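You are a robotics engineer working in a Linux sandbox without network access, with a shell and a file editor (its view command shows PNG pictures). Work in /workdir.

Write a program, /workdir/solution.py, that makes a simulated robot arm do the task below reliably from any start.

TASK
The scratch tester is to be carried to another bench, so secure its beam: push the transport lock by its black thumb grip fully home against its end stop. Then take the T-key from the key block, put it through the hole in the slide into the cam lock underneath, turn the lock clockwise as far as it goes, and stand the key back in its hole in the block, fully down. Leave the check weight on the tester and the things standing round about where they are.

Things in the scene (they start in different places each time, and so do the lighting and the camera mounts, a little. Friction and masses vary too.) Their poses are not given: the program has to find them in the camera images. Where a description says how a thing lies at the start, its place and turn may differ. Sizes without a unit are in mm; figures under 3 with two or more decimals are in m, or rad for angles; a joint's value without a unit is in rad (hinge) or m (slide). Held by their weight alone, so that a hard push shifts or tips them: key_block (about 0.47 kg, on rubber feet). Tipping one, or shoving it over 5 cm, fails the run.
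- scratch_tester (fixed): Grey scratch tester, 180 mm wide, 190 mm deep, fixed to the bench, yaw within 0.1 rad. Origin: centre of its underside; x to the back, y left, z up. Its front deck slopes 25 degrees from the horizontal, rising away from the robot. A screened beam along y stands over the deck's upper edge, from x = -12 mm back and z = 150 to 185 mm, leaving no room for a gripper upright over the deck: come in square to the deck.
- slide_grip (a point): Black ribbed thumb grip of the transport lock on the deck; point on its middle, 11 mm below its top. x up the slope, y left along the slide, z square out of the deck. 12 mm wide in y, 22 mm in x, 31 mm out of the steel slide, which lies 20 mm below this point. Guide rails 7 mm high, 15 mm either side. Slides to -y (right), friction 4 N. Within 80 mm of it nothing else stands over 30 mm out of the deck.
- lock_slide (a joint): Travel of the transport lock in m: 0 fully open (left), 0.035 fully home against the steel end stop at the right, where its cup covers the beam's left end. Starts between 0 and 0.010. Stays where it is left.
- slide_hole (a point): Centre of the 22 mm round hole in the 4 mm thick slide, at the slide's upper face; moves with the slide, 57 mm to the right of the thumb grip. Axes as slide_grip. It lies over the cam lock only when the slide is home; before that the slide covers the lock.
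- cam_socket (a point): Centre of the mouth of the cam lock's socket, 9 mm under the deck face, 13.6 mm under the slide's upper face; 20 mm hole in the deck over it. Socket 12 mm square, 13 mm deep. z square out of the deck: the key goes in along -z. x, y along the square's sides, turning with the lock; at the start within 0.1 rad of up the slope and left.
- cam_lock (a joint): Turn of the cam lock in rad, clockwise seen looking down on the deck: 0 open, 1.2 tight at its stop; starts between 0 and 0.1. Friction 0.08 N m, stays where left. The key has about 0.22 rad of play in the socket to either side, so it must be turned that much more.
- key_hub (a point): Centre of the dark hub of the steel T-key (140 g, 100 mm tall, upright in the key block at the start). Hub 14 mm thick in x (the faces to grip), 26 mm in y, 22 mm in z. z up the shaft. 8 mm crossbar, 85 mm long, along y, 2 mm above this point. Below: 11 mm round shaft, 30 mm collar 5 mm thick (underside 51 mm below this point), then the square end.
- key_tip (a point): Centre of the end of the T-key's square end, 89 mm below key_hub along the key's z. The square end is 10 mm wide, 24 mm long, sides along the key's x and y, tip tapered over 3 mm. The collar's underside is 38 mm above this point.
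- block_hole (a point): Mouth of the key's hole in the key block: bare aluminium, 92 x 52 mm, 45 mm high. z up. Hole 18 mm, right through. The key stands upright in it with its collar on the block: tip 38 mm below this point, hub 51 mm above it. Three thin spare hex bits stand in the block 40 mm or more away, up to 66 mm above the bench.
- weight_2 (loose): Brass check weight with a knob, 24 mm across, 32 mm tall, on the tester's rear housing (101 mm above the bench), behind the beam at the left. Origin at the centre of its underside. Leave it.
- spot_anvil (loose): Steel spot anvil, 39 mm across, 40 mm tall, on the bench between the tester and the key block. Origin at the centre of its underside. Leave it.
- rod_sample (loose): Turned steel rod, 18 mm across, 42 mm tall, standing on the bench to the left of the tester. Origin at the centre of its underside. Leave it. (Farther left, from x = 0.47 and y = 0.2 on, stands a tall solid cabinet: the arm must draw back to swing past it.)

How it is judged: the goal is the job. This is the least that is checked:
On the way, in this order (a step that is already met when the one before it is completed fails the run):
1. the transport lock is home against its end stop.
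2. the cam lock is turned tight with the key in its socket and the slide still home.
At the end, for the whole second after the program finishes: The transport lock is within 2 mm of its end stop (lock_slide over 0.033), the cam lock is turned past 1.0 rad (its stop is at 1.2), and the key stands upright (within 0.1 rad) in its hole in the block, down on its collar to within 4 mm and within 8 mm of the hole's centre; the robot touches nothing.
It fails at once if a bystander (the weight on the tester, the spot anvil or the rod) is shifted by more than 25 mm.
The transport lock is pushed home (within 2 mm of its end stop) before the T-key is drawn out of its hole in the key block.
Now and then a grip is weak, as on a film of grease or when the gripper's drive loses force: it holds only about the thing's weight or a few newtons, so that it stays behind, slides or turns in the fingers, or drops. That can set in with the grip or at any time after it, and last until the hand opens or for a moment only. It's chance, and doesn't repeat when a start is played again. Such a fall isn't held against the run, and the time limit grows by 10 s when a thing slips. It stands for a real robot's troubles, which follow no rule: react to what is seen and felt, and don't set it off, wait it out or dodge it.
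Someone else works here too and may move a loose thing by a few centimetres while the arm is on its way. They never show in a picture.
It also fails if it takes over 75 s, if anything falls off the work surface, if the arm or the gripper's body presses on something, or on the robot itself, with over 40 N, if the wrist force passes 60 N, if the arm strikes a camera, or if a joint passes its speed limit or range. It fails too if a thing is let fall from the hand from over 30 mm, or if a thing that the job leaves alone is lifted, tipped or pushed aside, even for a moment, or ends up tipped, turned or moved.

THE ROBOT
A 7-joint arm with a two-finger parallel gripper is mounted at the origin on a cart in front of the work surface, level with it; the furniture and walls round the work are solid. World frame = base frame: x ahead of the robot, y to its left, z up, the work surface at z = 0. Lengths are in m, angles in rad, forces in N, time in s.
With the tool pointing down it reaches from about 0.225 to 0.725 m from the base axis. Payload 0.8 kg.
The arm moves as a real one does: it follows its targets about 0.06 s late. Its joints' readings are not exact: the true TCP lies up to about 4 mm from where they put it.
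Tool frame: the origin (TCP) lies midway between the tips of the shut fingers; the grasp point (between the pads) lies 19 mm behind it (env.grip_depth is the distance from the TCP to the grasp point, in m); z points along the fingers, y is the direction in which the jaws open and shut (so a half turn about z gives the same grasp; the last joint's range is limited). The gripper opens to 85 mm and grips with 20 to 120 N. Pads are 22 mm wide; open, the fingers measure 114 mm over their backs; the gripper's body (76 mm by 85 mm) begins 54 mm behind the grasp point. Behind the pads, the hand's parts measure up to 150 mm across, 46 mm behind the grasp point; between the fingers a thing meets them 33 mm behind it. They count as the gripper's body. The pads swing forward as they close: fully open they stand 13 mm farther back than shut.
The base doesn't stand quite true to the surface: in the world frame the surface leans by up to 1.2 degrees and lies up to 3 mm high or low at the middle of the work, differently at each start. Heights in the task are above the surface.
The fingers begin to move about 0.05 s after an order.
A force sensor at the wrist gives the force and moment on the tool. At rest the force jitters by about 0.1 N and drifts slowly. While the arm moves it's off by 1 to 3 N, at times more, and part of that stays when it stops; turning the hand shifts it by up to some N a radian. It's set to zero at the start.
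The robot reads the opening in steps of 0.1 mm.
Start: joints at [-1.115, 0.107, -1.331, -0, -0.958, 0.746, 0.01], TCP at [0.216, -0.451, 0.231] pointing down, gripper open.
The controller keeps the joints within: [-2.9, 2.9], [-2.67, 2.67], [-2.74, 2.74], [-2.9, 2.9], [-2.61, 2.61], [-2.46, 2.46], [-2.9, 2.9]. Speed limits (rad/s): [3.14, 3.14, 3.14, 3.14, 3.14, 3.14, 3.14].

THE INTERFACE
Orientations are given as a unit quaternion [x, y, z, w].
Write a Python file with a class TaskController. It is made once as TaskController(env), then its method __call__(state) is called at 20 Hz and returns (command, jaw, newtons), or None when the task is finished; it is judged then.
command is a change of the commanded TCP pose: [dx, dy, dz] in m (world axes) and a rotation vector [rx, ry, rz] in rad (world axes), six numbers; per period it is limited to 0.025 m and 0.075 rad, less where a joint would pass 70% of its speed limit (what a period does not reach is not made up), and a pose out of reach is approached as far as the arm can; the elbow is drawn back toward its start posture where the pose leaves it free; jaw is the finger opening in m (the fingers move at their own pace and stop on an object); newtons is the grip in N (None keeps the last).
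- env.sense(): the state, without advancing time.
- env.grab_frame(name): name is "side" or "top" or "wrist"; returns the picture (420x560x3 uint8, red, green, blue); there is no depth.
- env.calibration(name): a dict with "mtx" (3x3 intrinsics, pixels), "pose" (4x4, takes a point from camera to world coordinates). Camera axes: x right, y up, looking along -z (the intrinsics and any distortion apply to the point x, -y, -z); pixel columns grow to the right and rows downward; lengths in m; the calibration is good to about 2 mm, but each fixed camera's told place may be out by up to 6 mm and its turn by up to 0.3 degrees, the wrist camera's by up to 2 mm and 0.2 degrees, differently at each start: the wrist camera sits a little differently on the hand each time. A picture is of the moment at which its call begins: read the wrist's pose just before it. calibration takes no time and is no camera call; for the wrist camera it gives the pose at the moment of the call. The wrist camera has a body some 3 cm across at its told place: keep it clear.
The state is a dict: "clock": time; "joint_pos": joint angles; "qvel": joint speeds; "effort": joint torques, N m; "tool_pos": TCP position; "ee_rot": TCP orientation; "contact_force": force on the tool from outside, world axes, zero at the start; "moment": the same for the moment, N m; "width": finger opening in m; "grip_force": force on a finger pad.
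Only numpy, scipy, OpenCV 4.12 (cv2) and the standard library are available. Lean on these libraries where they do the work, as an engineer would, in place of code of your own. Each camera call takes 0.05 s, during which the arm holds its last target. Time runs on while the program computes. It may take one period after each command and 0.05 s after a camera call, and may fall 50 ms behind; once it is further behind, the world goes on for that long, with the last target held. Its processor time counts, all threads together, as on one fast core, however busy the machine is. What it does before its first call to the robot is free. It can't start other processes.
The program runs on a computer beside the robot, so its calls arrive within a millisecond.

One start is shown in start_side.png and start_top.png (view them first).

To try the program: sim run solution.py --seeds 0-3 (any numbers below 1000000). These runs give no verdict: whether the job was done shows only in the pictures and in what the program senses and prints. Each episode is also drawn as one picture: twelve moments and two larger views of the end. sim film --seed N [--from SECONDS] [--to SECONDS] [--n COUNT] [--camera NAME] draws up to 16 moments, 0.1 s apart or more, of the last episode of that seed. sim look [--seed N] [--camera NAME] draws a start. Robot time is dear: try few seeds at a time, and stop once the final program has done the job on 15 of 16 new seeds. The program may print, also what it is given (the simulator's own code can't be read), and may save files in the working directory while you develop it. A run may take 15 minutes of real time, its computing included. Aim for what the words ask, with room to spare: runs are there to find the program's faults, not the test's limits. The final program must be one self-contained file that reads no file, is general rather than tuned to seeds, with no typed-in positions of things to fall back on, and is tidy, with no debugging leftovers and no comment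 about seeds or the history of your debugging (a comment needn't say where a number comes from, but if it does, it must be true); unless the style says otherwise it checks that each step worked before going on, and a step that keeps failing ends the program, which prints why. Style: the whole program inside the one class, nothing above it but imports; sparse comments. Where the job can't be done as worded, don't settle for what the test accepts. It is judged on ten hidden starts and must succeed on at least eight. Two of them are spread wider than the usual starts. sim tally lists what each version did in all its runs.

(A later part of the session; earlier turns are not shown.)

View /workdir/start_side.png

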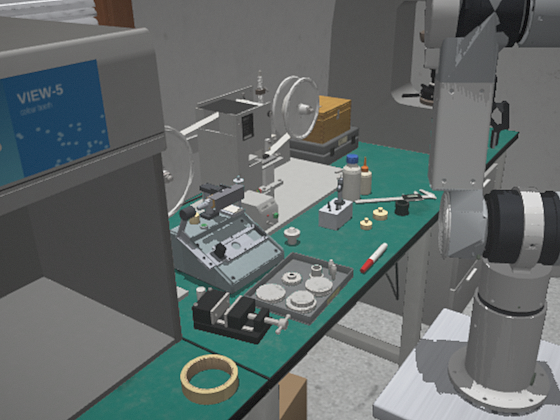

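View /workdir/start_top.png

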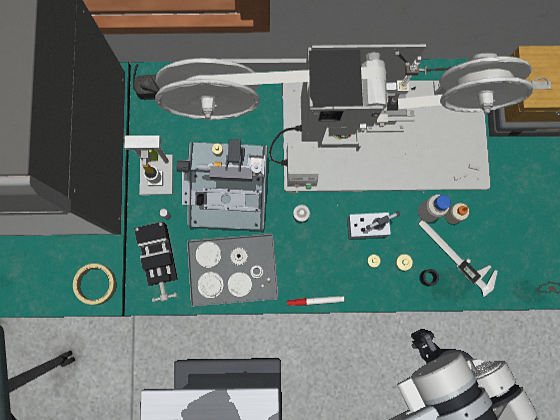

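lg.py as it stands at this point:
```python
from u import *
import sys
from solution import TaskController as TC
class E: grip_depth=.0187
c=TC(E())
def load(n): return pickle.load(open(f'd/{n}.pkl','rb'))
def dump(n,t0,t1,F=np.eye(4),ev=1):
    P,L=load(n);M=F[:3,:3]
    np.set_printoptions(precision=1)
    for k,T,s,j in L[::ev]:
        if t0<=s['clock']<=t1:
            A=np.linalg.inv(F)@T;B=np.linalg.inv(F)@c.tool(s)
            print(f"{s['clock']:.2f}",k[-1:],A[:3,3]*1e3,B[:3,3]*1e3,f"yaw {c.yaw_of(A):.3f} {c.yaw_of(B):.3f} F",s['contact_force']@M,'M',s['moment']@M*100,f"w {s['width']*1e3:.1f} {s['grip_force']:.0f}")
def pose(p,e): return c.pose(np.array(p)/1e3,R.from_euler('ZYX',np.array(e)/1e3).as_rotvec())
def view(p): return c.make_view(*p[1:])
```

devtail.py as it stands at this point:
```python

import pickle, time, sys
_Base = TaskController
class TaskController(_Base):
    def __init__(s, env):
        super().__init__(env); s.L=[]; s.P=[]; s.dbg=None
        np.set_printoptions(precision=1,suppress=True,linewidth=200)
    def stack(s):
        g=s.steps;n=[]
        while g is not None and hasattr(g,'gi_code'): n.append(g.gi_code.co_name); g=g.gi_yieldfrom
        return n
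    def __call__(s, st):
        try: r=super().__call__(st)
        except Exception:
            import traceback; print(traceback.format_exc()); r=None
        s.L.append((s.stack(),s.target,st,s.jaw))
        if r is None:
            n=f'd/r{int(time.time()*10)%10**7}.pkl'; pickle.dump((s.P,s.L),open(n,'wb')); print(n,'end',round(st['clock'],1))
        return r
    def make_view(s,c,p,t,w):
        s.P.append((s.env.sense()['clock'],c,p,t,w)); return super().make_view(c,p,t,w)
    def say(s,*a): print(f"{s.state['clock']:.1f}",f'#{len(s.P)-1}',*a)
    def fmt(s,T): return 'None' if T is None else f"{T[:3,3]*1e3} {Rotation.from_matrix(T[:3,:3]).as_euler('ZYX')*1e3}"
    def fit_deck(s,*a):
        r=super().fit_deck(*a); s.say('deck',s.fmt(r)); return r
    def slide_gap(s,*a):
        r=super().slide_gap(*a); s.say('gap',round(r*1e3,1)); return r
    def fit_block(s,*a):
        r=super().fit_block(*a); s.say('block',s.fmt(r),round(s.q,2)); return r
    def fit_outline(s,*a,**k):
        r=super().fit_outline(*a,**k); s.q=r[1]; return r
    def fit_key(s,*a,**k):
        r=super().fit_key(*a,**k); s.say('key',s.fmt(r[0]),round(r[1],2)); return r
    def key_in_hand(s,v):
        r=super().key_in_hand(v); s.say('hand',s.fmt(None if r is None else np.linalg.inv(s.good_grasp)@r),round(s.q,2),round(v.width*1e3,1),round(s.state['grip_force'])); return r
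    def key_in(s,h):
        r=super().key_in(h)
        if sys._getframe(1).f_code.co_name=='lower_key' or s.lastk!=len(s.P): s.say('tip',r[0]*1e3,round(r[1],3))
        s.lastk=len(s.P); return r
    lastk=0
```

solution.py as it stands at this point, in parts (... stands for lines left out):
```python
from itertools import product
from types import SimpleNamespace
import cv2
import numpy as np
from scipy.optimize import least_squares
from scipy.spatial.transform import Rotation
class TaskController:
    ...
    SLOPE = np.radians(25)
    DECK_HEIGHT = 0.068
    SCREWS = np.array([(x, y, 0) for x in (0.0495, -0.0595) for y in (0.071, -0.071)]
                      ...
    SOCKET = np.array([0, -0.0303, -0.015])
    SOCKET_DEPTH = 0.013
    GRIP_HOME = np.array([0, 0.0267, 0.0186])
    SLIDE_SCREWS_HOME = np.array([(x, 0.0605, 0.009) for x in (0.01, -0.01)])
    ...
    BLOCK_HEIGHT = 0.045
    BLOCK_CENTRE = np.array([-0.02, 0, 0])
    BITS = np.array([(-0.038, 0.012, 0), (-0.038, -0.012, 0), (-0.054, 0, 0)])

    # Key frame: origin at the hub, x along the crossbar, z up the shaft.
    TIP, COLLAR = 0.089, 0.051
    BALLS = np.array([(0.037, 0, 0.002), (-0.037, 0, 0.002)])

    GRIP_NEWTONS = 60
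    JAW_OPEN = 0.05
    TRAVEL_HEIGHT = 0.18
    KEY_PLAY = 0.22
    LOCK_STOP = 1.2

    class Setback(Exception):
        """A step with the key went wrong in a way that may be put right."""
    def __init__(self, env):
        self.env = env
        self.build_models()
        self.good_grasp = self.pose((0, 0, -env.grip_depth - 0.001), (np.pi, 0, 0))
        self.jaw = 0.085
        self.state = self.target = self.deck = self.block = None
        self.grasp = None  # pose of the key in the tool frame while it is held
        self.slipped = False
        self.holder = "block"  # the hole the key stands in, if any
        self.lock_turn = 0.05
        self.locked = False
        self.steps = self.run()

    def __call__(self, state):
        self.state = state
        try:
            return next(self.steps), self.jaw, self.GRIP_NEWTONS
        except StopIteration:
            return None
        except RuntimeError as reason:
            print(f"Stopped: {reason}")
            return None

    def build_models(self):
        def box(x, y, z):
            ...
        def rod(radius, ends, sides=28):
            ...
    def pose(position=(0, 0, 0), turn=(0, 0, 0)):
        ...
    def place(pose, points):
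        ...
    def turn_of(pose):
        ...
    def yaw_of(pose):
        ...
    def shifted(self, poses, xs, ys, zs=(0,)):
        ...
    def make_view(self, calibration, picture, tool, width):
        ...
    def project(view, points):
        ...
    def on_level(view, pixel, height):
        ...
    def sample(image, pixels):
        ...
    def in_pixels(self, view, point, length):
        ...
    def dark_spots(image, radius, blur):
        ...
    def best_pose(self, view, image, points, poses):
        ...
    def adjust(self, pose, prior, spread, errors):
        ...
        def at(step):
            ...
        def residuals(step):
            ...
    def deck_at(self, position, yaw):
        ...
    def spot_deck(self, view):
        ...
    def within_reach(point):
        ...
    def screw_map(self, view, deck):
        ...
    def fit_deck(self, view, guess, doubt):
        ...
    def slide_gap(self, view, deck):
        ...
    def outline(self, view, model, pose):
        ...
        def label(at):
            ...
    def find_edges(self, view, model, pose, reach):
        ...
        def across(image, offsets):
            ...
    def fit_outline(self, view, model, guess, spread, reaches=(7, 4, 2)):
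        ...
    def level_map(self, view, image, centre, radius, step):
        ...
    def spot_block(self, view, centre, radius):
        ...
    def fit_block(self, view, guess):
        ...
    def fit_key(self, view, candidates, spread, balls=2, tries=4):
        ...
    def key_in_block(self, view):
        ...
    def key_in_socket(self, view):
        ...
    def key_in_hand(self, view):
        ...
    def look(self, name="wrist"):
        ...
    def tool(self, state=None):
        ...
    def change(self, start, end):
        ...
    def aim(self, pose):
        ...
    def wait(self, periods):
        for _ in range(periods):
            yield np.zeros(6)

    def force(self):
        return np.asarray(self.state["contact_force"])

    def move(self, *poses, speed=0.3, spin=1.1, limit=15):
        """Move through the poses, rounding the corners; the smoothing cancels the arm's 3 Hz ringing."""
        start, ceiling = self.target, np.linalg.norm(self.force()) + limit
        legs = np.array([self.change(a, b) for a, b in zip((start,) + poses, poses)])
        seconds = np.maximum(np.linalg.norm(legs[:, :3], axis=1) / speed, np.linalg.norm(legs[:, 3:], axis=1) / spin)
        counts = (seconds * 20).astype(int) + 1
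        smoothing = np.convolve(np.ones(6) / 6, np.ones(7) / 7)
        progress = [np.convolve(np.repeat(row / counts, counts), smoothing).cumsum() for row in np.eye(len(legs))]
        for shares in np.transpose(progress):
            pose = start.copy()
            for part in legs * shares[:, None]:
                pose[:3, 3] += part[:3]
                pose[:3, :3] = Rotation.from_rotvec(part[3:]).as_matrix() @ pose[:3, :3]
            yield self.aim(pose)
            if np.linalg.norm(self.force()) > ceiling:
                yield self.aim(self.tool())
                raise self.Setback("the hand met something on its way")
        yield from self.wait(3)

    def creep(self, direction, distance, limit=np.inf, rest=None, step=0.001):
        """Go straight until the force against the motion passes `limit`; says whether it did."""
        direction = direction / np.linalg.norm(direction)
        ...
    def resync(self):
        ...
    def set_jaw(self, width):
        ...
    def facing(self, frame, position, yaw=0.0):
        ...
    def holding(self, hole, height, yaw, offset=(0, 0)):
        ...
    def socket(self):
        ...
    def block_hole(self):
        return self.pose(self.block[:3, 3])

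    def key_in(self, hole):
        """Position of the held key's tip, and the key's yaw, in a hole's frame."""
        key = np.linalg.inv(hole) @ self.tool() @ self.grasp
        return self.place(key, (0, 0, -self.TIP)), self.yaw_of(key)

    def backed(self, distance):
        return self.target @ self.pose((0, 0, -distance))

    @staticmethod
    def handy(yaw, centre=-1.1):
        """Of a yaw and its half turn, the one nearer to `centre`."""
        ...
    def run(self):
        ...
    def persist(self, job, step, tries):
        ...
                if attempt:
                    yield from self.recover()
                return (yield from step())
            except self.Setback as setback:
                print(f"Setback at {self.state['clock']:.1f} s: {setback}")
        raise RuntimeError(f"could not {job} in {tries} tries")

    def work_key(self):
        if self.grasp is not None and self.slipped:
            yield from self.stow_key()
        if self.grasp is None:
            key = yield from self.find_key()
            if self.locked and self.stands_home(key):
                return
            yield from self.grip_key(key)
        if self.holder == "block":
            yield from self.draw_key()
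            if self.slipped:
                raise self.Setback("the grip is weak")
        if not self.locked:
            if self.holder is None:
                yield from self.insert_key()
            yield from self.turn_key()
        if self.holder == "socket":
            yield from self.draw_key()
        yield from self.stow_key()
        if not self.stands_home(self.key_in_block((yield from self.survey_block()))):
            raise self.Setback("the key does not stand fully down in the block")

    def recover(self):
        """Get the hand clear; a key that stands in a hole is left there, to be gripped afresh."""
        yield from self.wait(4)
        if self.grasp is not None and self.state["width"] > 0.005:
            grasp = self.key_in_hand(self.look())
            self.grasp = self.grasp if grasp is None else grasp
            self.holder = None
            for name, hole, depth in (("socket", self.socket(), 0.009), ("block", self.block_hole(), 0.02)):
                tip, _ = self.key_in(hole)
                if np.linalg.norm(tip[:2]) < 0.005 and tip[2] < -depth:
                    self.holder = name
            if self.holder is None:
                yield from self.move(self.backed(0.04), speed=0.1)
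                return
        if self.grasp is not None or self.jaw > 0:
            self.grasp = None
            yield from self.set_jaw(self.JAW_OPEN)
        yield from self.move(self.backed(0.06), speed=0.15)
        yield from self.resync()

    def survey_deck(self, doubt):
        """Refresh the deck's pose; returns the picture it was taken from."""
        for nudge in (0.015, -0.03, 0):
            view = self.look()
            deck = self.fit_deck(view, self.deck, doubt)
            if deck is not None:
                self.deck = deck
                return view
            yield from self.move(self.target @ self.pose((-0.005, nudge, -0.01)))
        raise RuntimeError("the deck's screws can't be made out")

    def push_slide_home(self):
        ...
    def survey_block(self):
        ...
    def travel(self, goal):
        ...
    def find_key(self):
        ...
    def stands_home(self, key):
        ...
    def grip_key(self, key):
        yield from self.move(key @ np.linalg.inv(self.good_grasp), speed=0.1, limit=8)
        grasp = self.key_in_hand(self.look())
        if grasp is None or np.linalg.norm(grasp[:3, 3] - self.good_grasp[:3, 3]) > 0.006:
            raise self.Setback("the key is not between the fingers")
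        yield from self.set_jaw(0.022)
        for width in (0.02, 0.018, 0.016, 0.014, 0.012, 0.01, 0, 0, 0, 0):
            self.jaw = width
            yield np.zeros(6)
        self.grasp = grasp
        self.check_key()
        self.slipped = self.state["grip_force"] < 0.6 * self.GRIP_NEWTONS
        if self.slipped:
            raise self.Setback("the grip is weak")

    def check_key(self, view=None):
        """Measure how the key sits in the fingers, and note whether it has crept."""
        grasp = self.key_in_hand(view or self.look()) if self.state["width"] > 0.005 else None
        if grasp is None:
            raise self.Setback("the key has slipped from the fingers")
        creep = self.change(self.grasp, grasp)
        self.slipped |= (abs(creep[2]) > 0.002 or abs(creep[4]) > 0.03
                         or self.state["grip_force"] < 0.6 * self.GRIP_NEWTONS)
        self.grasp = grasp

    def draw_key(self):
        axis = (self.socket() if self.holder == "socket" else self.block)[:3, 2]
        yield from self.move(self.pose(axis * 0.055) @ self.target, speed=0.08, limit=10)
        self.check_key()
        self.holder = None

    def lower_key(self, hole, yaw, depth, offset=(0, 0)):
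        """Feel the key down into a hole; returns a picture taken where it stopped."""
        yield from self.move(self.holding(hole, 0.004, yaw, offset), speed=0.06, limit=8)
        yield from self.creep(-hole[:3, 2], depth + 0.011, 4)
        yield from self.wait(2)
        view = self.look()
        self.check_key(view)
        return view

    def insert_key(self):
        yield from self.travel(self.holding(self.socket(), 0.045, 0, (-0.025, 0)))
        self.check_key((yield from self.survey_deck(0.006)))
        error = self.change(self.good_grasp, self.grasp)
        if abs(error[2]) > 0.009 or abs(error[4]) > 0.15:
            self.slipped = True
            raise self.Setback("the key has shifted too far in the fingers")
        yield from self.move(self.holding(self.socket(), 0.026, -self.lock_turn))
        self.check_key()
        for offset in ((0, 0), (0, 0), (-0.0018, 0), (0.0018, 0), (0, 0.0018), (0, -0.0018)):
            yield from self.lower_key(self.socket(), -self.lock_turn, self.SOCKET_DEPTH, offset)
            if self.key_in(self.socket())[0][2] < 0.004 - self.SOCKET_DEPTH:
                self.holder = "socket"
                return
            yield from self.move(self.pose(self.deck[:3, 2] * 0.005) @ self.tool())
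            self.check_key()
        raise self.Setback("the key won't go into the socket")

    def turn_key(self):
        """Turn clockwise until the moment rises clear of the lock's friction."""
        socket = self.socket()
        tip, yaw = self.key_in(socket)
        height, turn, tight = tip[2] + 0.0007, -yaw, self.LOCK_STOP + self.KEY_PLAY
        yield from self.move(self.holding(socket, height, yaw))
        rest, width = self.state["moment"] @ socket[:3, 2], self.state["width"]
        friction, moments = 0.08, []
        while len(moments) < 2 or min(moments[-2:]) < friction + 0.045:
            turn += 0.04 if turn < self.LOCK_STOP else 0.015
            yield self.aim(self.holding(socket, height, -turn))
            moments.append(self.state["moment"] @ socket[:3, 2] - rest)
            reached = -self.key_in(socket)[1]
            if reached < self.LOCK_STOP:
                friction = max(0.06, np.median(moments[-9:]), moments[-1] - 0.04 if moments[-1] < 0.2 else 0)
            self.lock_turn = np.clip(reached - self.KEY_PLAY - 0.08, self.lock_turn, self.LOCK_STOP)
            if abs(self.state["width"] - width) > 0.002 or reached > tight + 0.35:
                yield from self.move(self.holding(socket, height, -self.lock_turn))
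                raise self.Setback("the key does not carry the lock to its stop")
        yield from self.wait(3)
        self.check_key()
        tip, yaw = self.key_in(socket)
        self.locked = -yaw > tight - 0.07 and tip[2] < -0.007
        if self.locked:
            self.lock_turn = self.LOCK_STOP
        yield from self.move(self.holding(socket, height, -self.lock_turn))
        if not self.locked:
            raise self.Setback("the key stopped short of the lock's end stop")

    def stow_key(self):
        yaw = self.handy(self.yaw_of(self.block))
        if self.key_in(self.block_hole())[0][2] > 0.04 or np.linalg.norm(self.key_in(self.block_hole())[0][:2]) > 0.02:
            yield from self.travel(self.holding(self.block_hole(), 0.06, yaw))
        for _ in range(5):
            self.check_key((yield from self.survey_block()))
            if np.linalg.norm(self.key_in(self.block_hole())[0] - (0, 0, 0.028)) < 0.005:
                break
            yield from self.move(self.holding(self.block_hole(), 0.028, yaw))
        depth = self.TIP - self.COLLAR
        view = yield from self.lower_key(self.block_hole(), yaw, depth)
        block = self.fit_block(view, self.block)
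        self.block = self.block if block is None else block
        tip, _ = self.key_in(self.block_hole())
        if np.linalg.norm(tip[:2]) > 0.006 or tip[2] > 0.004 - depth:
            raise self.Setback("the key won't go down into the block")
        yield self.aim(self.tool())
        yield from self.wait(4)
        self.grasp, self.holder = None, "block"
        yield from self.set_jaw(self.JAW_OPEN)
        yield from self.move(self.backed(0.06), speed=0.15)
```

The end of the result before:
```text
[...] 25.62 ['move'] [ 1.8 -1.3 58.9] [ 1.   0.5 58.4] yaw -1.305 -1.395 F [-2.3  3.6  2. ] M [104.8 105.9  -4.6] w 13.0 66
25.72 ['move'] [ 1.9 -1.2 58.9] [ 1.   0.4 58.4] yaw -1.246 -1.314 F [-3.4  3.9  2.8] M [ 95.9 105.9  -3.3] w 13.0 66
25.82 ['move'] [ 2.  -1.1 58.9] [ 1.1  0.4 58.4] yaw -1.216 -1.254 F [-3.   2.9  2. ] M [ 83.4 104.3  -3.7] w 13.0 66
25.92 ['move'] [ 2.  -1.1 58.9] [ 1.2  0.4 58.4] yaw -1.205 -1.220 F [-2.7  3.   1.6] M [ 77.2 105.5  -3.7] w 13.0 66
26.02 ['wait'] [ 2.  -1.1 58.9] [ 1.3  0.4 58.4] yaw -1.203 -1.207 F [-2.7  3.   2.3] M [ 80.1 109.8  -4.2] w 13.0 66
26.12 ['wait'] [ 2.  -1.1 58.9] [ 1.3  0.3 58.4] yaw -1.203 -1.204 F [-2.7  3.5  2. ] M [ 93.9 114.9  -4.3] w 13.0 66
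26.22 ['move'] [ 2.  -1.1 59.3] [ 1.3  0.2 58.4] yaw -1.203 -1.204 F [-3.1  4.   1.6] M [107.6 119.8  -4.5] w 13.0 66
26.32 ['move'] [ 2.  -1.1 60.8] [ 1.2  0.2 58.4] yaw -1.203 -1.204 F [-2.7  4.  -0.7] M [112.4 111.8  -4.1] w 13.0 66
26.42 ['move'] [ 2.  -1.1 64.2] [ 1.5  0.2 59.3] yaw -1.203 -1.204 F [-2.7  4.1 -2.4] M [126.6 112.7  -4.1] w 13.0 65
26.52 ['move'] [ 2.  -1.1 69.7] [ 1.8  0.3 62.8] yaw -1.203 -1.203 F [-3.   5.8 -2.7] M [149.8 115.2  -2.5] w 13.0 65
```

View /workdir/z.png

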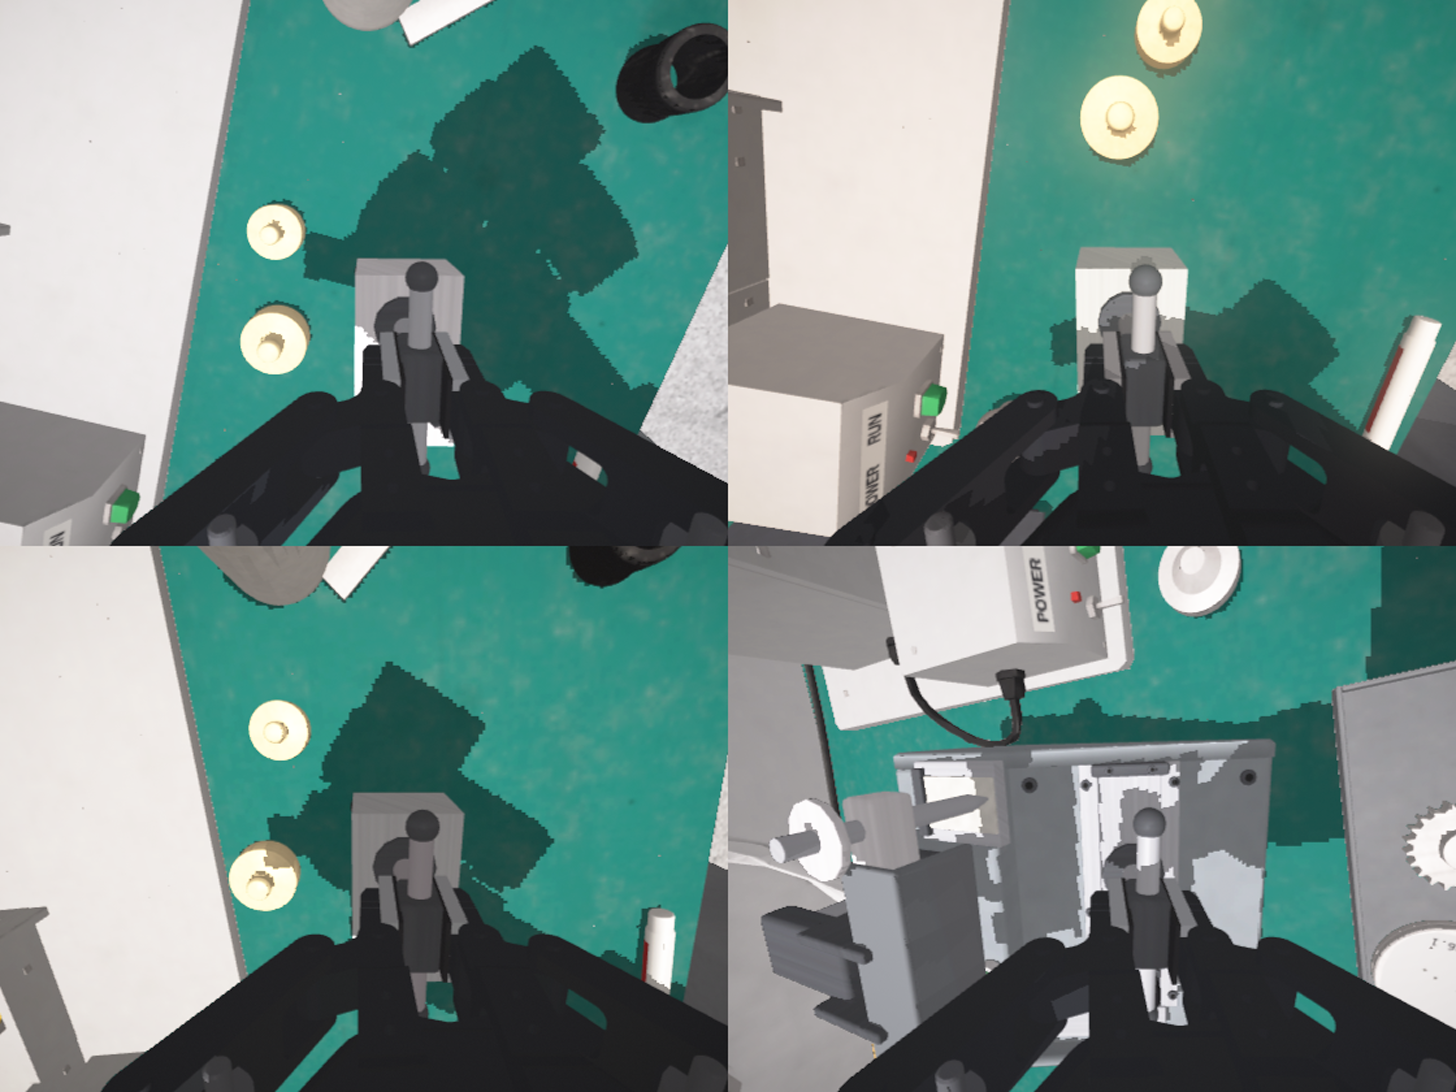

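```bash
cd /workdir; python3 - <<'E'
s=open('solution.py').read()
def rep(a,b):
    global s
    assert s.count(a)==1,(s.count(a),a); s=s.replace(a,b)
def between(a,b,new):
    global s
    i=s.index(a);j=s.index(b,i) if b else len(s);s=s[:i]+new+s[j:]
rep('''        try:
            return next(self.steps), self.jaw, self.GRIP_NEWTONS
''','''        if self.grasp is None:
            self.newtons = self.GRIP_NEWTONS
        elif self.grip_is_weak():
            self.newtons = self.FULL_NEWTONS
        try:
            return next(self.steps), self.jaw, self.newtons
''')
rep("    GRIP_NEWTONS = 60\n","    GRIP_NEWTONS, FULL_NEWTONS = 60, 120\n")
rep("        self.jaw = 0.085\n","        self.jaw, self.newtons = 0.085, self.GRIP_NEWTONS\n")
rep('''        self.slipped = False
''','''        self.regrip = False  # the key is to be stood in the block and gripped afresh
''')
rep('''                raise self.Setback("the hand met something on its way")
''','''                raise self.Setback("the hand met something on its way")
            if self.grasp is not None and not self.pads_apart():
                raise self.Setback("the key has slipped from the fingers")
            if until and until():
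                return
''')
rep("spin=1.1, limit=15):","spin=1.1, limit=15, until=None):")
rep('''    def move(self''','''    def pads_apart(self):
        return self.state["width"] > 0.005

    def grip_is_weak(self):
        return self.state["grip_force"] < 0.7 * self.GRIP_NEWTONS

    def move(self''')
between("    def work_key(","    def survey_deck(",'''    def work_key(self):
        if self.grasp is not None and self.regrip:
            yield from self.stow_key()
        if self.grasp is None:
            key = yield from self.find_key()
            if self.locked and self.stands_home(key):
                return
            yield from self.grip_key(key)
        if self.holder == "block":
            yield from self.draw_key()
        if not self.locked:
            if self.holder is None:
                yield from self.insert_key()
            yield from self.turn_key()
        if self.holder == "socket":
            yield from self.draw_key()
        yield from self.stow_key()
        if not self.stands_home(self.key_in_block((yield from self.survey_block()))):
            raise self.Setback("the key does not stand fully down in the block")

    def recover(self):
        """Get the hand clear; a key that stands in a hole is left there, to be gripped afresh."""
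        yield from self.wait(3)
        if self.grasp is not None and self.pads_apart():
            grasp = self.key_in_hand(self.look())
            self.grasp = self.grasp if grasp is None else grasp
            self.holder = None
            if self.tip_is_in(self.block_hole(), 0.003):
                return (yield from self.set_key_down())
            if not self.tip_is_in(self.socket(), 0.004):
                return (yield from self.move(self.backed(0.02), speed=0.06))
            yield from self.creep(-self.deck[:3, 2], self.key_in(self.socket())[0][2] + self.SOCKET_DEPTH + 0.002, 3)
            self.holder = "socket"
        yield from self.let_go()
        yield from self.resync()

    def let_go(self):
        yield self.aim(self.tool())
        yield from self.wait(3)
        self.grasp, self.regrip = None, False
        yield from self.set_jaw(self.JAW_OPEN)
        yield from self.move(self.backed(0.06), speed=0.15)

''')
rep('''    def backed(''','''    def tip_is_in(self, hole, depth):
        tip, _ = self.key_in(hole)
        return np.linalg.norm(tip[:2]) < 0.006 and tip[2] < -depth

    def backed(''')
between("        self.grasp = grasp\n        self.check_key()","    def lower_key(",'''        self.grasp = grasp
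        self.check_key()

    def check_key(self, view=None):
        """Measure how the key sits in the fingers."""
        grasp = self.key_in_hand(view or self.look()) if self.pads_apart() else None
        if grasp is None:
            raise self.Setback("the key has slipped from the fingers")
        self.grasp = grasp

    def has_moved(self, since, length, angle):
        change = self.change(since, self.grasp)
        return abs(change[2]) > length or abs(change[4]) > angle

    def draw_key(self):
        if self.grip_is_weak() or self.has_moved(self.good_grasp, 0.007, 0.15):
            raise self.Setback("the grip is not sound enough to lift the key")
        before, holder = self.grasp, self.holder
        axis = (self.socket() if holder == "socket" else self.block)[:3, 2]
        yield from self.move(self.pose(axis * 0.055) @ self.target, speed=0.08, limit=10, until=self.grip_is_weak)
        self.check_key()
        self.holder = None
        if self.grip_is_weak() or self.has_moved(before, 0.002, 0.04):
            self.regrip = True
            raise self.Setback("the grip gave as the key was drawn")

''')
rep('''        error = self.change(self.good_grasp, self.grasp)
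        if abs(error[2]) > 0.009 or abs(error[4]) > 0.15:
            self.slipped = True
''','''        if self.has_moved(self.good_grasp, 0.012, 0.15):
            self.regrip = True
''')
rep('''            if self.key_in(self.socket())[0][2] < 0.004 - self.SOCKET_DEPTH:''','''            if self.tip_is_in(self.socket(), self.SOCKET_DEPTH - 0.004):''')
between("    def turn_key(",None,'''    def turn_key(self):
        """Turn clockwise, giving way sideways, until the moment rises clear of the lock's friction."""
        socket = self.socket()
        tip, yaw = self.key_in(socket)
        height, turn, tight = tip[2] + 0.0007, -yaw, self.LOCK_STOP + self.KEY_PLAY
        centre = np.zeros(2)
        yield from self.move(self.holding(socket, height, yaw))
        rest, width = self.state["moment"] @ socket[:3, 2], self.state["width"]
        friction, moments, reached = 0.08, [0.0], turn
        while reached < tight or min(moments[-2:]) < friction + 0.045:
            turn += 0.04 if turn < self.LOCK_STOP + 0.1 else 0.015
            yield self.aim(self.holding(socket, height, -turn, centre))
            tip, yaw = self.key_in(socket)
            centre += 0.1 * (tip[:2] - centre)
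            reached = -yaw
            moments.append(self.state["moment"] @ socket[:3, 2] - rest)
            if reached < tight and len(moments) > 12:
                friction = max(0.05, np.median(moments[-9:]))
            if abs(self.state["width"] - width) > 0.0025 or reached > tight + 0.35 or moments[-1] > 0.3:
                self.lock_turn = np.clip(reached - 0.3, self.lock_turn, self.LOCK_STOP)
                yield from self.move(self.holding(socket, height, -self.lock_turn, centre))
                raise self.Setback("the key does not carry the lock to its stop")
        self.lock_turn = self.LOCK_STOP
        yield from self.wait(3)
        self.check_key()
        self.locked = self.tip_is_in(socket, 0.007)
        yield from self.move(self.holding(socket, height, -self.lock_turn, centre))
        if not self.locked:
            raise self.Setback("the key rode up out of the socket")

    def stow_key(self):
        tip, yaw = self.key_in(self.block_hole())
        if np.linalg.norm(tip[:2]) > 0.02:
            yaw = self.handy(self.yaw_of(self.block))
            yield from self.travel(self.holding(self.block_hole(), 0.06, yaw))
        for _ in range(5):
            self.check_key((yield from self.survey_block()))
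            tip, _ = self.key_in(self.block_hole())
            if np.linalg.norm(tip[:2]) < 0.004 and tip[2] < 0.035:
                break
            yield from self.move(self.holding(self.block_hole(), 0.028, yaw))
        yield from self.move(self.holding(self.block_hole(), 0.004, yaw), speed=0.06, limit=8)
        yield from self.set_key_down()

    def set_key_down(self):
        """Lower the key in the block's hole until its collar bears, and let go."""
        hole, depth = self.block_hole(), self.TIP - self.COLLAR
        yield from self.creep(-hole[:3, 2], self.key_in(hole)[0][2] + depth + 0.007, 4, step=0.0012)
        yield from self.wait(2)
        view = self.look()
        self.check_key(view)
        _, match = self.fit_outline(view, self.block_model, self.block, (0.002,) * 3 + (0.005,) * 3, (4, 2))
        if match < 0.3 or not self.tip_is_in(hole, depth - 0.005):
            yield from self.move(self.pose((0, 0, 0.035 - self.key_in(hole)[0][2])) @ self.tool(), speed=0.08)
            raise self.Setback("the key won't go down into the block")
        self.holder = "block"
        yield from self.let_go()
''')
between("    def lower_key(","    def insert_key(","")
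rep('''            yield from self.lower_key(self.socket(), -self.lock_turn, self.SOCKET_DEPTH, offset)
''','''            yield from self.move(self.holding(self.socket(), 0.004, -self.lock_turn, offset), speed=0.06, limit=8)
            yield from self.creep(-self.deck[:3, 2], self.SOCKET_DEPTH + 0.011, 4)
            yield from self.wait(2)
            self.check_key()
''')
open('solution.py','w').write(s)
E
cat > devtail.py <<'E'

import pickle, time, sys
_Base = TaskController
class TaskController(_Base):
    def __init__(s, env):
        super().__init__(env); s.L=[]; s.P=[]; s.out=[]; s.qs={}
        np.set_printoptions(precision=1,suppress=True,linewidth=200)
    def stack(s):
        g=s.steps;n=[]
        while g is not None and hasattr(g,'gi_code'): n.append(g.gi_code.co_name); g=g.gi_yieldfrom
        return n
    def hook(s): pass
    def __call__(s, st):
        try: r=super().__call__(st)
        except Exception:
            import traceback; print(traceback.format_exc()); r=None
        s.L.append((s.stack(),s.target,st,s.jaw))
        if r is None:
            n=f'd/r{int(time.time()*10)%10**7}'; pickle.dump((s.P,s.L),open(n+'.pkl','wb')); open(n+'.txt','w').write('\n'.join(s.out)+'\n')
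            print(n,'end',round(st['clock'],1),{k:round(min(v),2) for k,v in s.qs.items()})
            w=[(round(x['clock'],2),round(x['grip_force']),round(x['width']*1e3,1)) for k,T,x,j in s.L if j==0 and 0.005<x['width']<.0145 and x['grip_force']<50 and 'grip_key' not in k]
            if w: print('weak',len(w),w[:8],w[-2:])
        return r
    def make_view(s,c,p,t,w):
        s.P.append((s.env.sense()['clock'],c,p,t,w)); return super().make_view(c,p,t,w)
    def say(s,*a): s.out.append(' '.join(map(str,(f"{s.state['clock']:.1f}",f'#{len(s.P)-1}')+a)))
    def fmt(s,T): return 'None' if T is None else f"{T[:3,3]*1e3} {Rotation.from_matrix(T[:3,:3]).as_euler('ZYX')*1e3}"
    def note(s,k,q): s.qs.setdefault(k,[]).append(float(q))
    def fit_deck(s,*a):
        r=super().fit_deck(*a); s.say('deck',s.fmt(r)); s.note('deck',r is not None); return r
    def slide_gap(s,*a):
        r=super().slide_gap(*a); s.say('gap',round(r*1e3,1)); s.note('gap',r*1e3); return r
    def fit_block(s,*a):
        r=super().fit_block(*a); s.say('block',s.fmt(r),round(s.q,2)); s.note('block',s.q); return r
    def fit_outline(s,*a,**k):
        r=super().fit_outline(*a,**k); s.q=r[1]
        if sys._getframe(1).f_code.co_name=='set_key_down': s.note('seated',s.q); s.say('seated',s.q)
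        return r
    def fit_key(s,*a,**k):
        r=super().fit_key(*a,**k); s.q=r[1]; s.say('key',s.fmt(r[0]),round(r[1],2)); s.note('key',r[1]); return r
    def key_in_hand(s,*a):
        r=super().key_in_hand(*a); s.note('hand',s.q); s.say('hand',s.fmt(None if r is None else np.linalg.inv(s.good_grasp)@r),round(s.q,2),round(a[0].width*1e3,1),round(s.state['grip_force'])); return r
    def tip_is_in(s,h,d):
        r=s.key_in(h); s.say('tip',r[0]*1e3,round(r[1],3))
        if d==.007: print('stop at',round(r[1],3),r[0]*1e3)
        if abs(d-.009)<1e-6: print('insert',r[0]*1e3)
        return super().tip_is_in(h,d)
    def stands_home(s,k):
        if k is not None: print('final',s.fmt(np.linalg.inv(s.block)@k))
        return super().stands_home(k)
E
cat solution.py devtail.py > dev.py; sim run dev.py --seeds 4-11
```

```text
seed 4: ran (43.03 s, 0.93 s of it while the program computed)
  peaks (forces smoothed over 0.04 s; joint_speed as a share of its limit): {'wrist_N': 14.57, 'joint_speed': 0.32}
  printed:
    Setback at 14.8 s: the grip gave as the key was drawn
    insert [  0.5  -0.3 -12. ]
    stop at -1.596 [ -1.8   0.8 -12.2]
    final [ 0.8  1.6 49.6] [3141.1    0.3    7.1]
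    Done: the slide is home, the cam lock is tight and the key is back in its block.
    d/r2246055 end 41.6 {'deck': 1.0, 'gap': 0.0, 'block': 0.72, 'key': 0.9, 'hand': 0.61, 'seated': 0.76}
    weak 16 [(0.98, 0, 12.3), (14.83, 25, 13.7), (14.93, 24, 13.7), (14.98, 24, 13.7), (15.03, 24, 13.7), (15.13, 24, 13.7), (15.18, 24, 13.7), (15.23, 24, 13.7)] [(15.63, 23, 13.7), (15.68, 24, 13.7)]
seed 5: ran (37.04 s, 0.74 s of it while the program computed)
  peaks (forces smoothed over 0.04 s; joint_speed as a share of its limit): {'wrist_N': 15.1, 'joint_speed': 0.32}
  printed:
    insert [  0.1  -0.2 -12.9]
    stop at -1.595 [ -3.2   0.8 -12.9]
    final [ 2.5  1.7 50. ] [-7.7 20.2 -1.4]
    Done: the slide is home, the cam lock is tight and the key is back in its block.
    d/r2245883 end 35.6 {'deck': 1.0, 'gap': 0.2, 'block': 0.72, 'key': 0.95, 'hand': 0.6, 'seated': 0.88}
    weak 1 [(0.96, 0, 12.3)] [(0.96, 0, 12.3)]
seed 6: ran (37.58 s, 0.68 s of it while the program computed)
  peaks (forces smoothed over 0.04 s; joint_speed as a share of its limit): {'wrist_N': 14.27, 'joint_speed': 0.3}
  printed:
    insert [ -0.1  -0.3 -12.4]
    stop at -1.595 [ -2.2   1.7 -12.9]
    final [ 0.4  2.2 50. ] [11.1  2.2 -9.1]
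    Done: the slide is home, the cam lock is tight and the key is back in its block.
    d/r2245875 end 36.1 {'deck': 1.0, 'gap': 0.0, 'block': 0.71, 'key': 0.94, 'hand': 0.65, 'seated': 0.91}
    weak 1 [(0.9, 0, 12.3)] [(0.9, 0, 12.3)]
seed 7: ran (37.76 s, 0.71 s of it while the program computed)
  peaks (forces smoothed over 0.04 s; joint_speed as a share of its limit): {'wrist_N': 14.44, 'joint_speed': 0.28}
  printed:
    insert [  0.4   0.  -12.6]
    stop at -1.609 [ -0.4   0.7 -12.9]
    final [ 2.   2.  49.6] [ 1.9 21.5  1.4]
    Done: the slide is home, the cam lock is tight and the key is back in its block.
    d/r2245900 end 36.3 {'deck': 1.0, 'gap': 0.2, 'block': 0.72, 'key': 0.95, 'hand': 0.67, 'seated': 0.91}
    weak 1 [(0.93, 0, 12.3)] [(0.93, 0, 12.3)]
seed 8: ran (37.78 s, 0.72 s of it while the program computed)
  peaks (forces smoothed over 0.04 s; joint_speed as a share of its limit): {'wrist_N': 13.96, 'joint_speed': 0.29}
  printed:
    insert [  0.1  -0.  -12.8]
    stop at -1.581 [ -0.7   1.8 -12.8]
    final [ 0.1  1.3 49.6] [10.1 -1.6 -7.4]
    Done: the slide is home, the cam lock is tight and the key is back in its block.
    d/r2246267 end 36.3 {'deck': 1.0, 'gap': 0.0, 'block': 0.73, 'key': 0.95, 'hand': 0.65, 'seated': 0.91}
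    weak 1 [(0.94, 0, 12.3)] [(0.94, 0, 12.3)]
seed 9: ran (37.86 s, 0.81 s of it while the program computed)
  peaks (forces smoothed over 0.04 s; joint_speed as a share of its limit): {'wrist_N': 14.18, 'joint_speed': 0.28}
  printed:
    insert [ -0.1   0.3 -12. ]
    stop at -1.61 [ -2.7   2.1 -12.7]
    final [ 1.6  2.1 49.9] [  0.8   1.2 -16.1]
    Done: the slide is home, the cam lock is tight and the key is back in its block.
    d/r2246278 end 36.4 {'deck': 1.0, 'gap': 0.2, 'block': 0.7, 'key': 0.19, 'hand': 0.19, 'seated': 0.89}
    weak 1 [(0.93, 0, 12.3)] [(0.93, 0, 12.3)]
seed 10: ran (48.73 s, 0.93 s of it while the program computed)
  peaks (forces smoothed over 0.04 s; joint_speed as a share of its limit): {'wrist_N': 14.63, 'joint_speed': 0.27}
  printed:
    Setback at 16.0 s: the grip gave as the key was drawn
    insert [ -0.1   0.  -13. ]
    stop at -1.596 [  0.8   0.8 -12.7]
    final [ 2.4  1.4 49.8] [-1.2 13.2 -5.8]
    Done: the slide is home, the cam lock is tight and the key is back in its block.
    d/r2246370 end 47.3 {'deck': 1.0, 'gap': 0.2, 'block': 0.73, 'key': 0.94, 'hand': 0.67, 'seated': 0.82}
    weak 2 [(0.95, 0, 12.3), (16.04, 26, 13.7)] [(0.95, 0, 12.3), (16.04, 26, 13.7)]
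seed 11: ran (37.72 s, 0.72 s of it while the program computed)
  peaks (forces smoothed over 0.04 s; joint_speed as a share of its limit): {'wrist_N': 13.41, 'joint_speed': 0.28}
  printed:
    insert [ -0.   -0.1 -12.4]
    stop at -1.611 [ -0.3   4.2 -12.3]
    final [ 0.9  1.5 49.9] [-4.4 -5.8 -0.2]
    Done: the slide is home, the cam lock is tight and the key is back in its block.
    d/r2246406 end 36.3 {'deck': 1.0, 'gap': 0.2, 'block': 0.72, 'key': 0.94, 'hand': 0.61, 'seated': 0.89}
    weak 1 [(0.94, 0, 12.3)] [(0.94, 0, 12.3)]
seed 4 drawn, picture: /workdir/pics/film_17_4.png
seed 5 drawn, picture: /workdir/pics/film_17_5.png
seed 6 drawn, picture: /workdir/pics/film_17_6.png
seed 7 drawn, picture: /workdir/pics/film_17_7.png
seed 8 drawn, picture: /workdir/pics/film_17_8.png
seed 9 drawn, picture: /workdir/pics/film_17_9.png
seed 10 drawn, picture: /workdir/pics/film_17_10.png
seed 11 drawn, picture: /workdir/pics/film_17_11.png
8 run
```

```bash
cd /workdir; cat d/r2246278.txt; echo; head -22 d/r2246055.txt | tail -18; echo; head -22 d/r2246370.txt | tail -18; python3 -c "
from lg import *
P,L=load('r2246370');print([(round(s['clock'],2),round(s['grip_force'])) for k,T,s,j in L if 15.8<s['clock']<17.4])
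P,L=load('r2246278')
save('z.png',np.vstack([np.hstack([p[2][130:400,220:420] for p in P[i:i+6]]) for i in (5,11)]),1.5)
"
```

View /workdir/z.png

```text
3.1 #1 deck [622.3 -59.4  62.7] [  45.  -436.    -3.1]
3.1 #1 gap 29.2
9.4 #2 deck [622.  -59.4  63. ] [  46.2 -440.6   -2.9]
9.4 #2 gap 0.2
11.9 #3 block [ 434.1 -418.2   47.4] [-1597.3    -3.1    -4.7] 0.89
11.9 #3 key [ 434.9 -417.3   96.5] [-1206.4     3.    -18.9] 0.96
13.1 #4 block [ 434.7 -418.8   46.9] [-1592.1    -3.    -14.4] 0.81
13.1 #4 key [ 435.3 -417.8   96.8] [-1210.4     3.4   -20.1] 0.83
14.4 #5 hand [-0.5 -0.3 -0.2] [-0.5 -2.6 -1.6] 0.83 50.0 0
15.2 #6 hand [-0.3 -1.6  0.1] [-1.6  4.1  0.8] 0.67 13.1 60
16.7 #7 hand [-0.4 -1.5 -0.1] [ 0.9  0.6 -0.5] 0.65 13.1 59
19.0 #8 deck [622.4 -59.6  62.9] [  47.3 -441.8   -4.8]
19.0 #8 hand [-0.3 -1.5  0.3] [0.3 1.3 1.1] 0.68 13.1 59
19.9 #9 hand [-0.3 -1.5  0.2] [0.1 0.6 0.4] 0.67 13.1 59
22.1 #10 key [605.8 -88.9 116.5] [ -14.7 -823.4   22.4] 0.19
22.1 #10 hand [-0.1 -1.4  0.9] [1.2 3.6 0.1] 0.19 13.1 61
22.1 #10 tip [ -0.1   0.3 -12. ] -0.049
25.7 #11 hand [-0.4 -1.6 -0.1] [ 3.7 -0.  -2.8] 0.71 13.1 59
25.7 #11 tip [ -2.7   2.1 -12.7] -1.61
28.3 #12 hand [-0.3 -1.5  0.3] [ 0.3  1.2 -0.5] 0.65 13.1 59
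30.4 #13 block [ 434.5 -418.8   47.5] [-1595.5    -1.9    -2.1] 0.7
30.4 #13 hand [-0.3 -1.6  0.1] [-0.9  2.7 -0.7] 0.67 13.1 59
31.4 #14 block [ 434.5 -418.6   47.3] [-1595.7    -2.     -0.1] 0.81
31.4 #14 hand [-0.3 -1.5  0.1] [ 0.4  2.3 -3.2] 0.68 13.1 59
34.7 #15 hand [-0.3 -1.5  0.2] [-0.9  3.2 -2.3] 0.73 13.1 61
34.7 #15 seated 0.8918918918918919
34.7 #15 tip [  1.1  -0.5 -39.2] -1.594
36.4 #16 block [ 434.5 -418.6   47.5] [-1594.3    -1.5    -5. ] 0.91
36.4 #16 key [ 436.8 -420.2   97.4] [-1593.5    -0.2   -21.1] 0.88

11.5 #3 block [ 544.3 -288.7   45.9] [-1259.7     3.3    -2.8] 0.91
11.5 #3 key [ 544.9 -288.5   95. ] [-867.7    9.2  -14. ] 0.97
12.6 #4 block [ 544.2 -288.6   44.9] [-1258.     -0.5    -4.7] 0.81
12.6 #4 key [ 545.1 -288.4   95.2] [-873.4    9.3  -15.4] 0.91
13.9 #5 hand [-0.5 -0.4 -0.2] [ 0.6  3.5 -0.4] 0.81 50.0 0
14.7 #6 hand [-0.2 -0.7  0.4] [0.8 6.5 1.2] 0.69 13.2 59
14.8 #7 hand [-0.2 -0.7  0.3] [1.  6.9 1.7] 0.71 13.7 25
15.0 #8 hand [-0.2 -0.8  0.3] [1.  7.  1.9] 0.71 13.7 24
15.0 #8 tip [ -1.4   0.  -38.3] -0.872
15.5 #9 hand [-0.2 -0.8  7.9] [1.6 5.2 1.4] 0.68 13.7 24
15.5 #9 seated 0.7590361445783133
15.5 #9 tip [ -1.4  -0.1 -38.2] -0.872
18.3 #10 block [ 544.3 -288.7   46.2] [-1260.5     3.2    -2.8] 0.93
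18.3 #10 key [ 544.2 -288.6   95.1] [-866.5   10.3  -10.9] 0.99
19.5 #11 block [ 544.3 -288.5   44.9] [-1257.3    -0.6    -6.7] 0.81
19.5 #11 key [ 544.4 -288.7   95.1] [-873.     9.   -14.3] 0.9
20.8 #12 hand [-0.4 -0.4 -0.1] [ 0.5  3.4 -1.4] 0.8 50.0 0
21.6 #13 hand [-0.3 -0.7  0.3] [1.6 7.4 0.6] 0.7 13.2 59

11.7 #3 block [ 443.3 -422.9   43.9] [-1321.7     6.3    -2.8] 0.94
11.7 #3 key [ 444.  -423.3   93.1] [-1059.6    14.3    -6.1] 0.99
12.8 #4 block [ 442.6 -422.4   42.7] [-1319.1     1.9    -8. ] 0.93
12.8 #4 key [ 443.7 -423.2   93.2] [-1061.     19.7   -10.3] 1.0
14.1 #5 hand [-0.6 -0.1  0.1] [ 0.7 -2.1 -2.1] 0.89 50.0 0
14.9 #6 hand [-0.2  0.5  0.6] [0.8 1.6 0.7] 0.75 13.2 59
16.0 #7 hand [-0.2  0.6  0.7] [ 1.3  1.9 -0.5] 0.74 13.7 26
16.2 #8 hand [-0.2  0.6 -3.8] [ 0.2  7.3 -1.1] 0.84 12.1 121
16.2 #8 tip [-0.3  1.5 11.4] -1.061
16.2 #8 tip [-129.8 -349.9   66.4] -1.033
17.3 #9 block [ 442.1 -422.4   42.4] [-1321.6     0.2    -0.6] 0.75
17.3 #9 hand [-0.2  0.6 -3.8] [ 0.3  6.9 -0.9] 0.78 12.1 121
20.6 #10 hand [-0.1  0.5 -3.7] [-1.2 10.9  0.1] 0.85 12.1 122
20.6 #10 seated 0.825
20.6 #10 tip [  0.6  -0.4 -37.6] -1.062
23.2 #11 block [ 443.3 -422.9   43.6] [-1322.1     5.6    -2.2] 0.96
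23.2 #11 key [ 444.5 -424.1   93.4] [-1061.5    14.5    -7.2] 1.0
24.3 #12 block [ 442.7 -422.4   42.7] [-1319.4     2.1    -8.3] 0.93
[(15.84, 58), (15.89, 58), (15.94, 58), (15.99, 58), (16.04, 26), (16.14, 75), (16.19, 121), (16.24, 121), (16.34, 121), (16.39, 121), (16.44, 121), (16.49, 121), (16.54, 121), (16.59, 121), (16.64, 121), (16.69, 121), (16.74, 121), (16.79, 121), (16.84, 121), (16.89, 121), (16.94, 121), (16.99, 121), (17.04, 121), (17.09, 121), (17.14, 121), (17.19, 121), (17.24, 121), (17.29, 121), (17.34, 121)]
```

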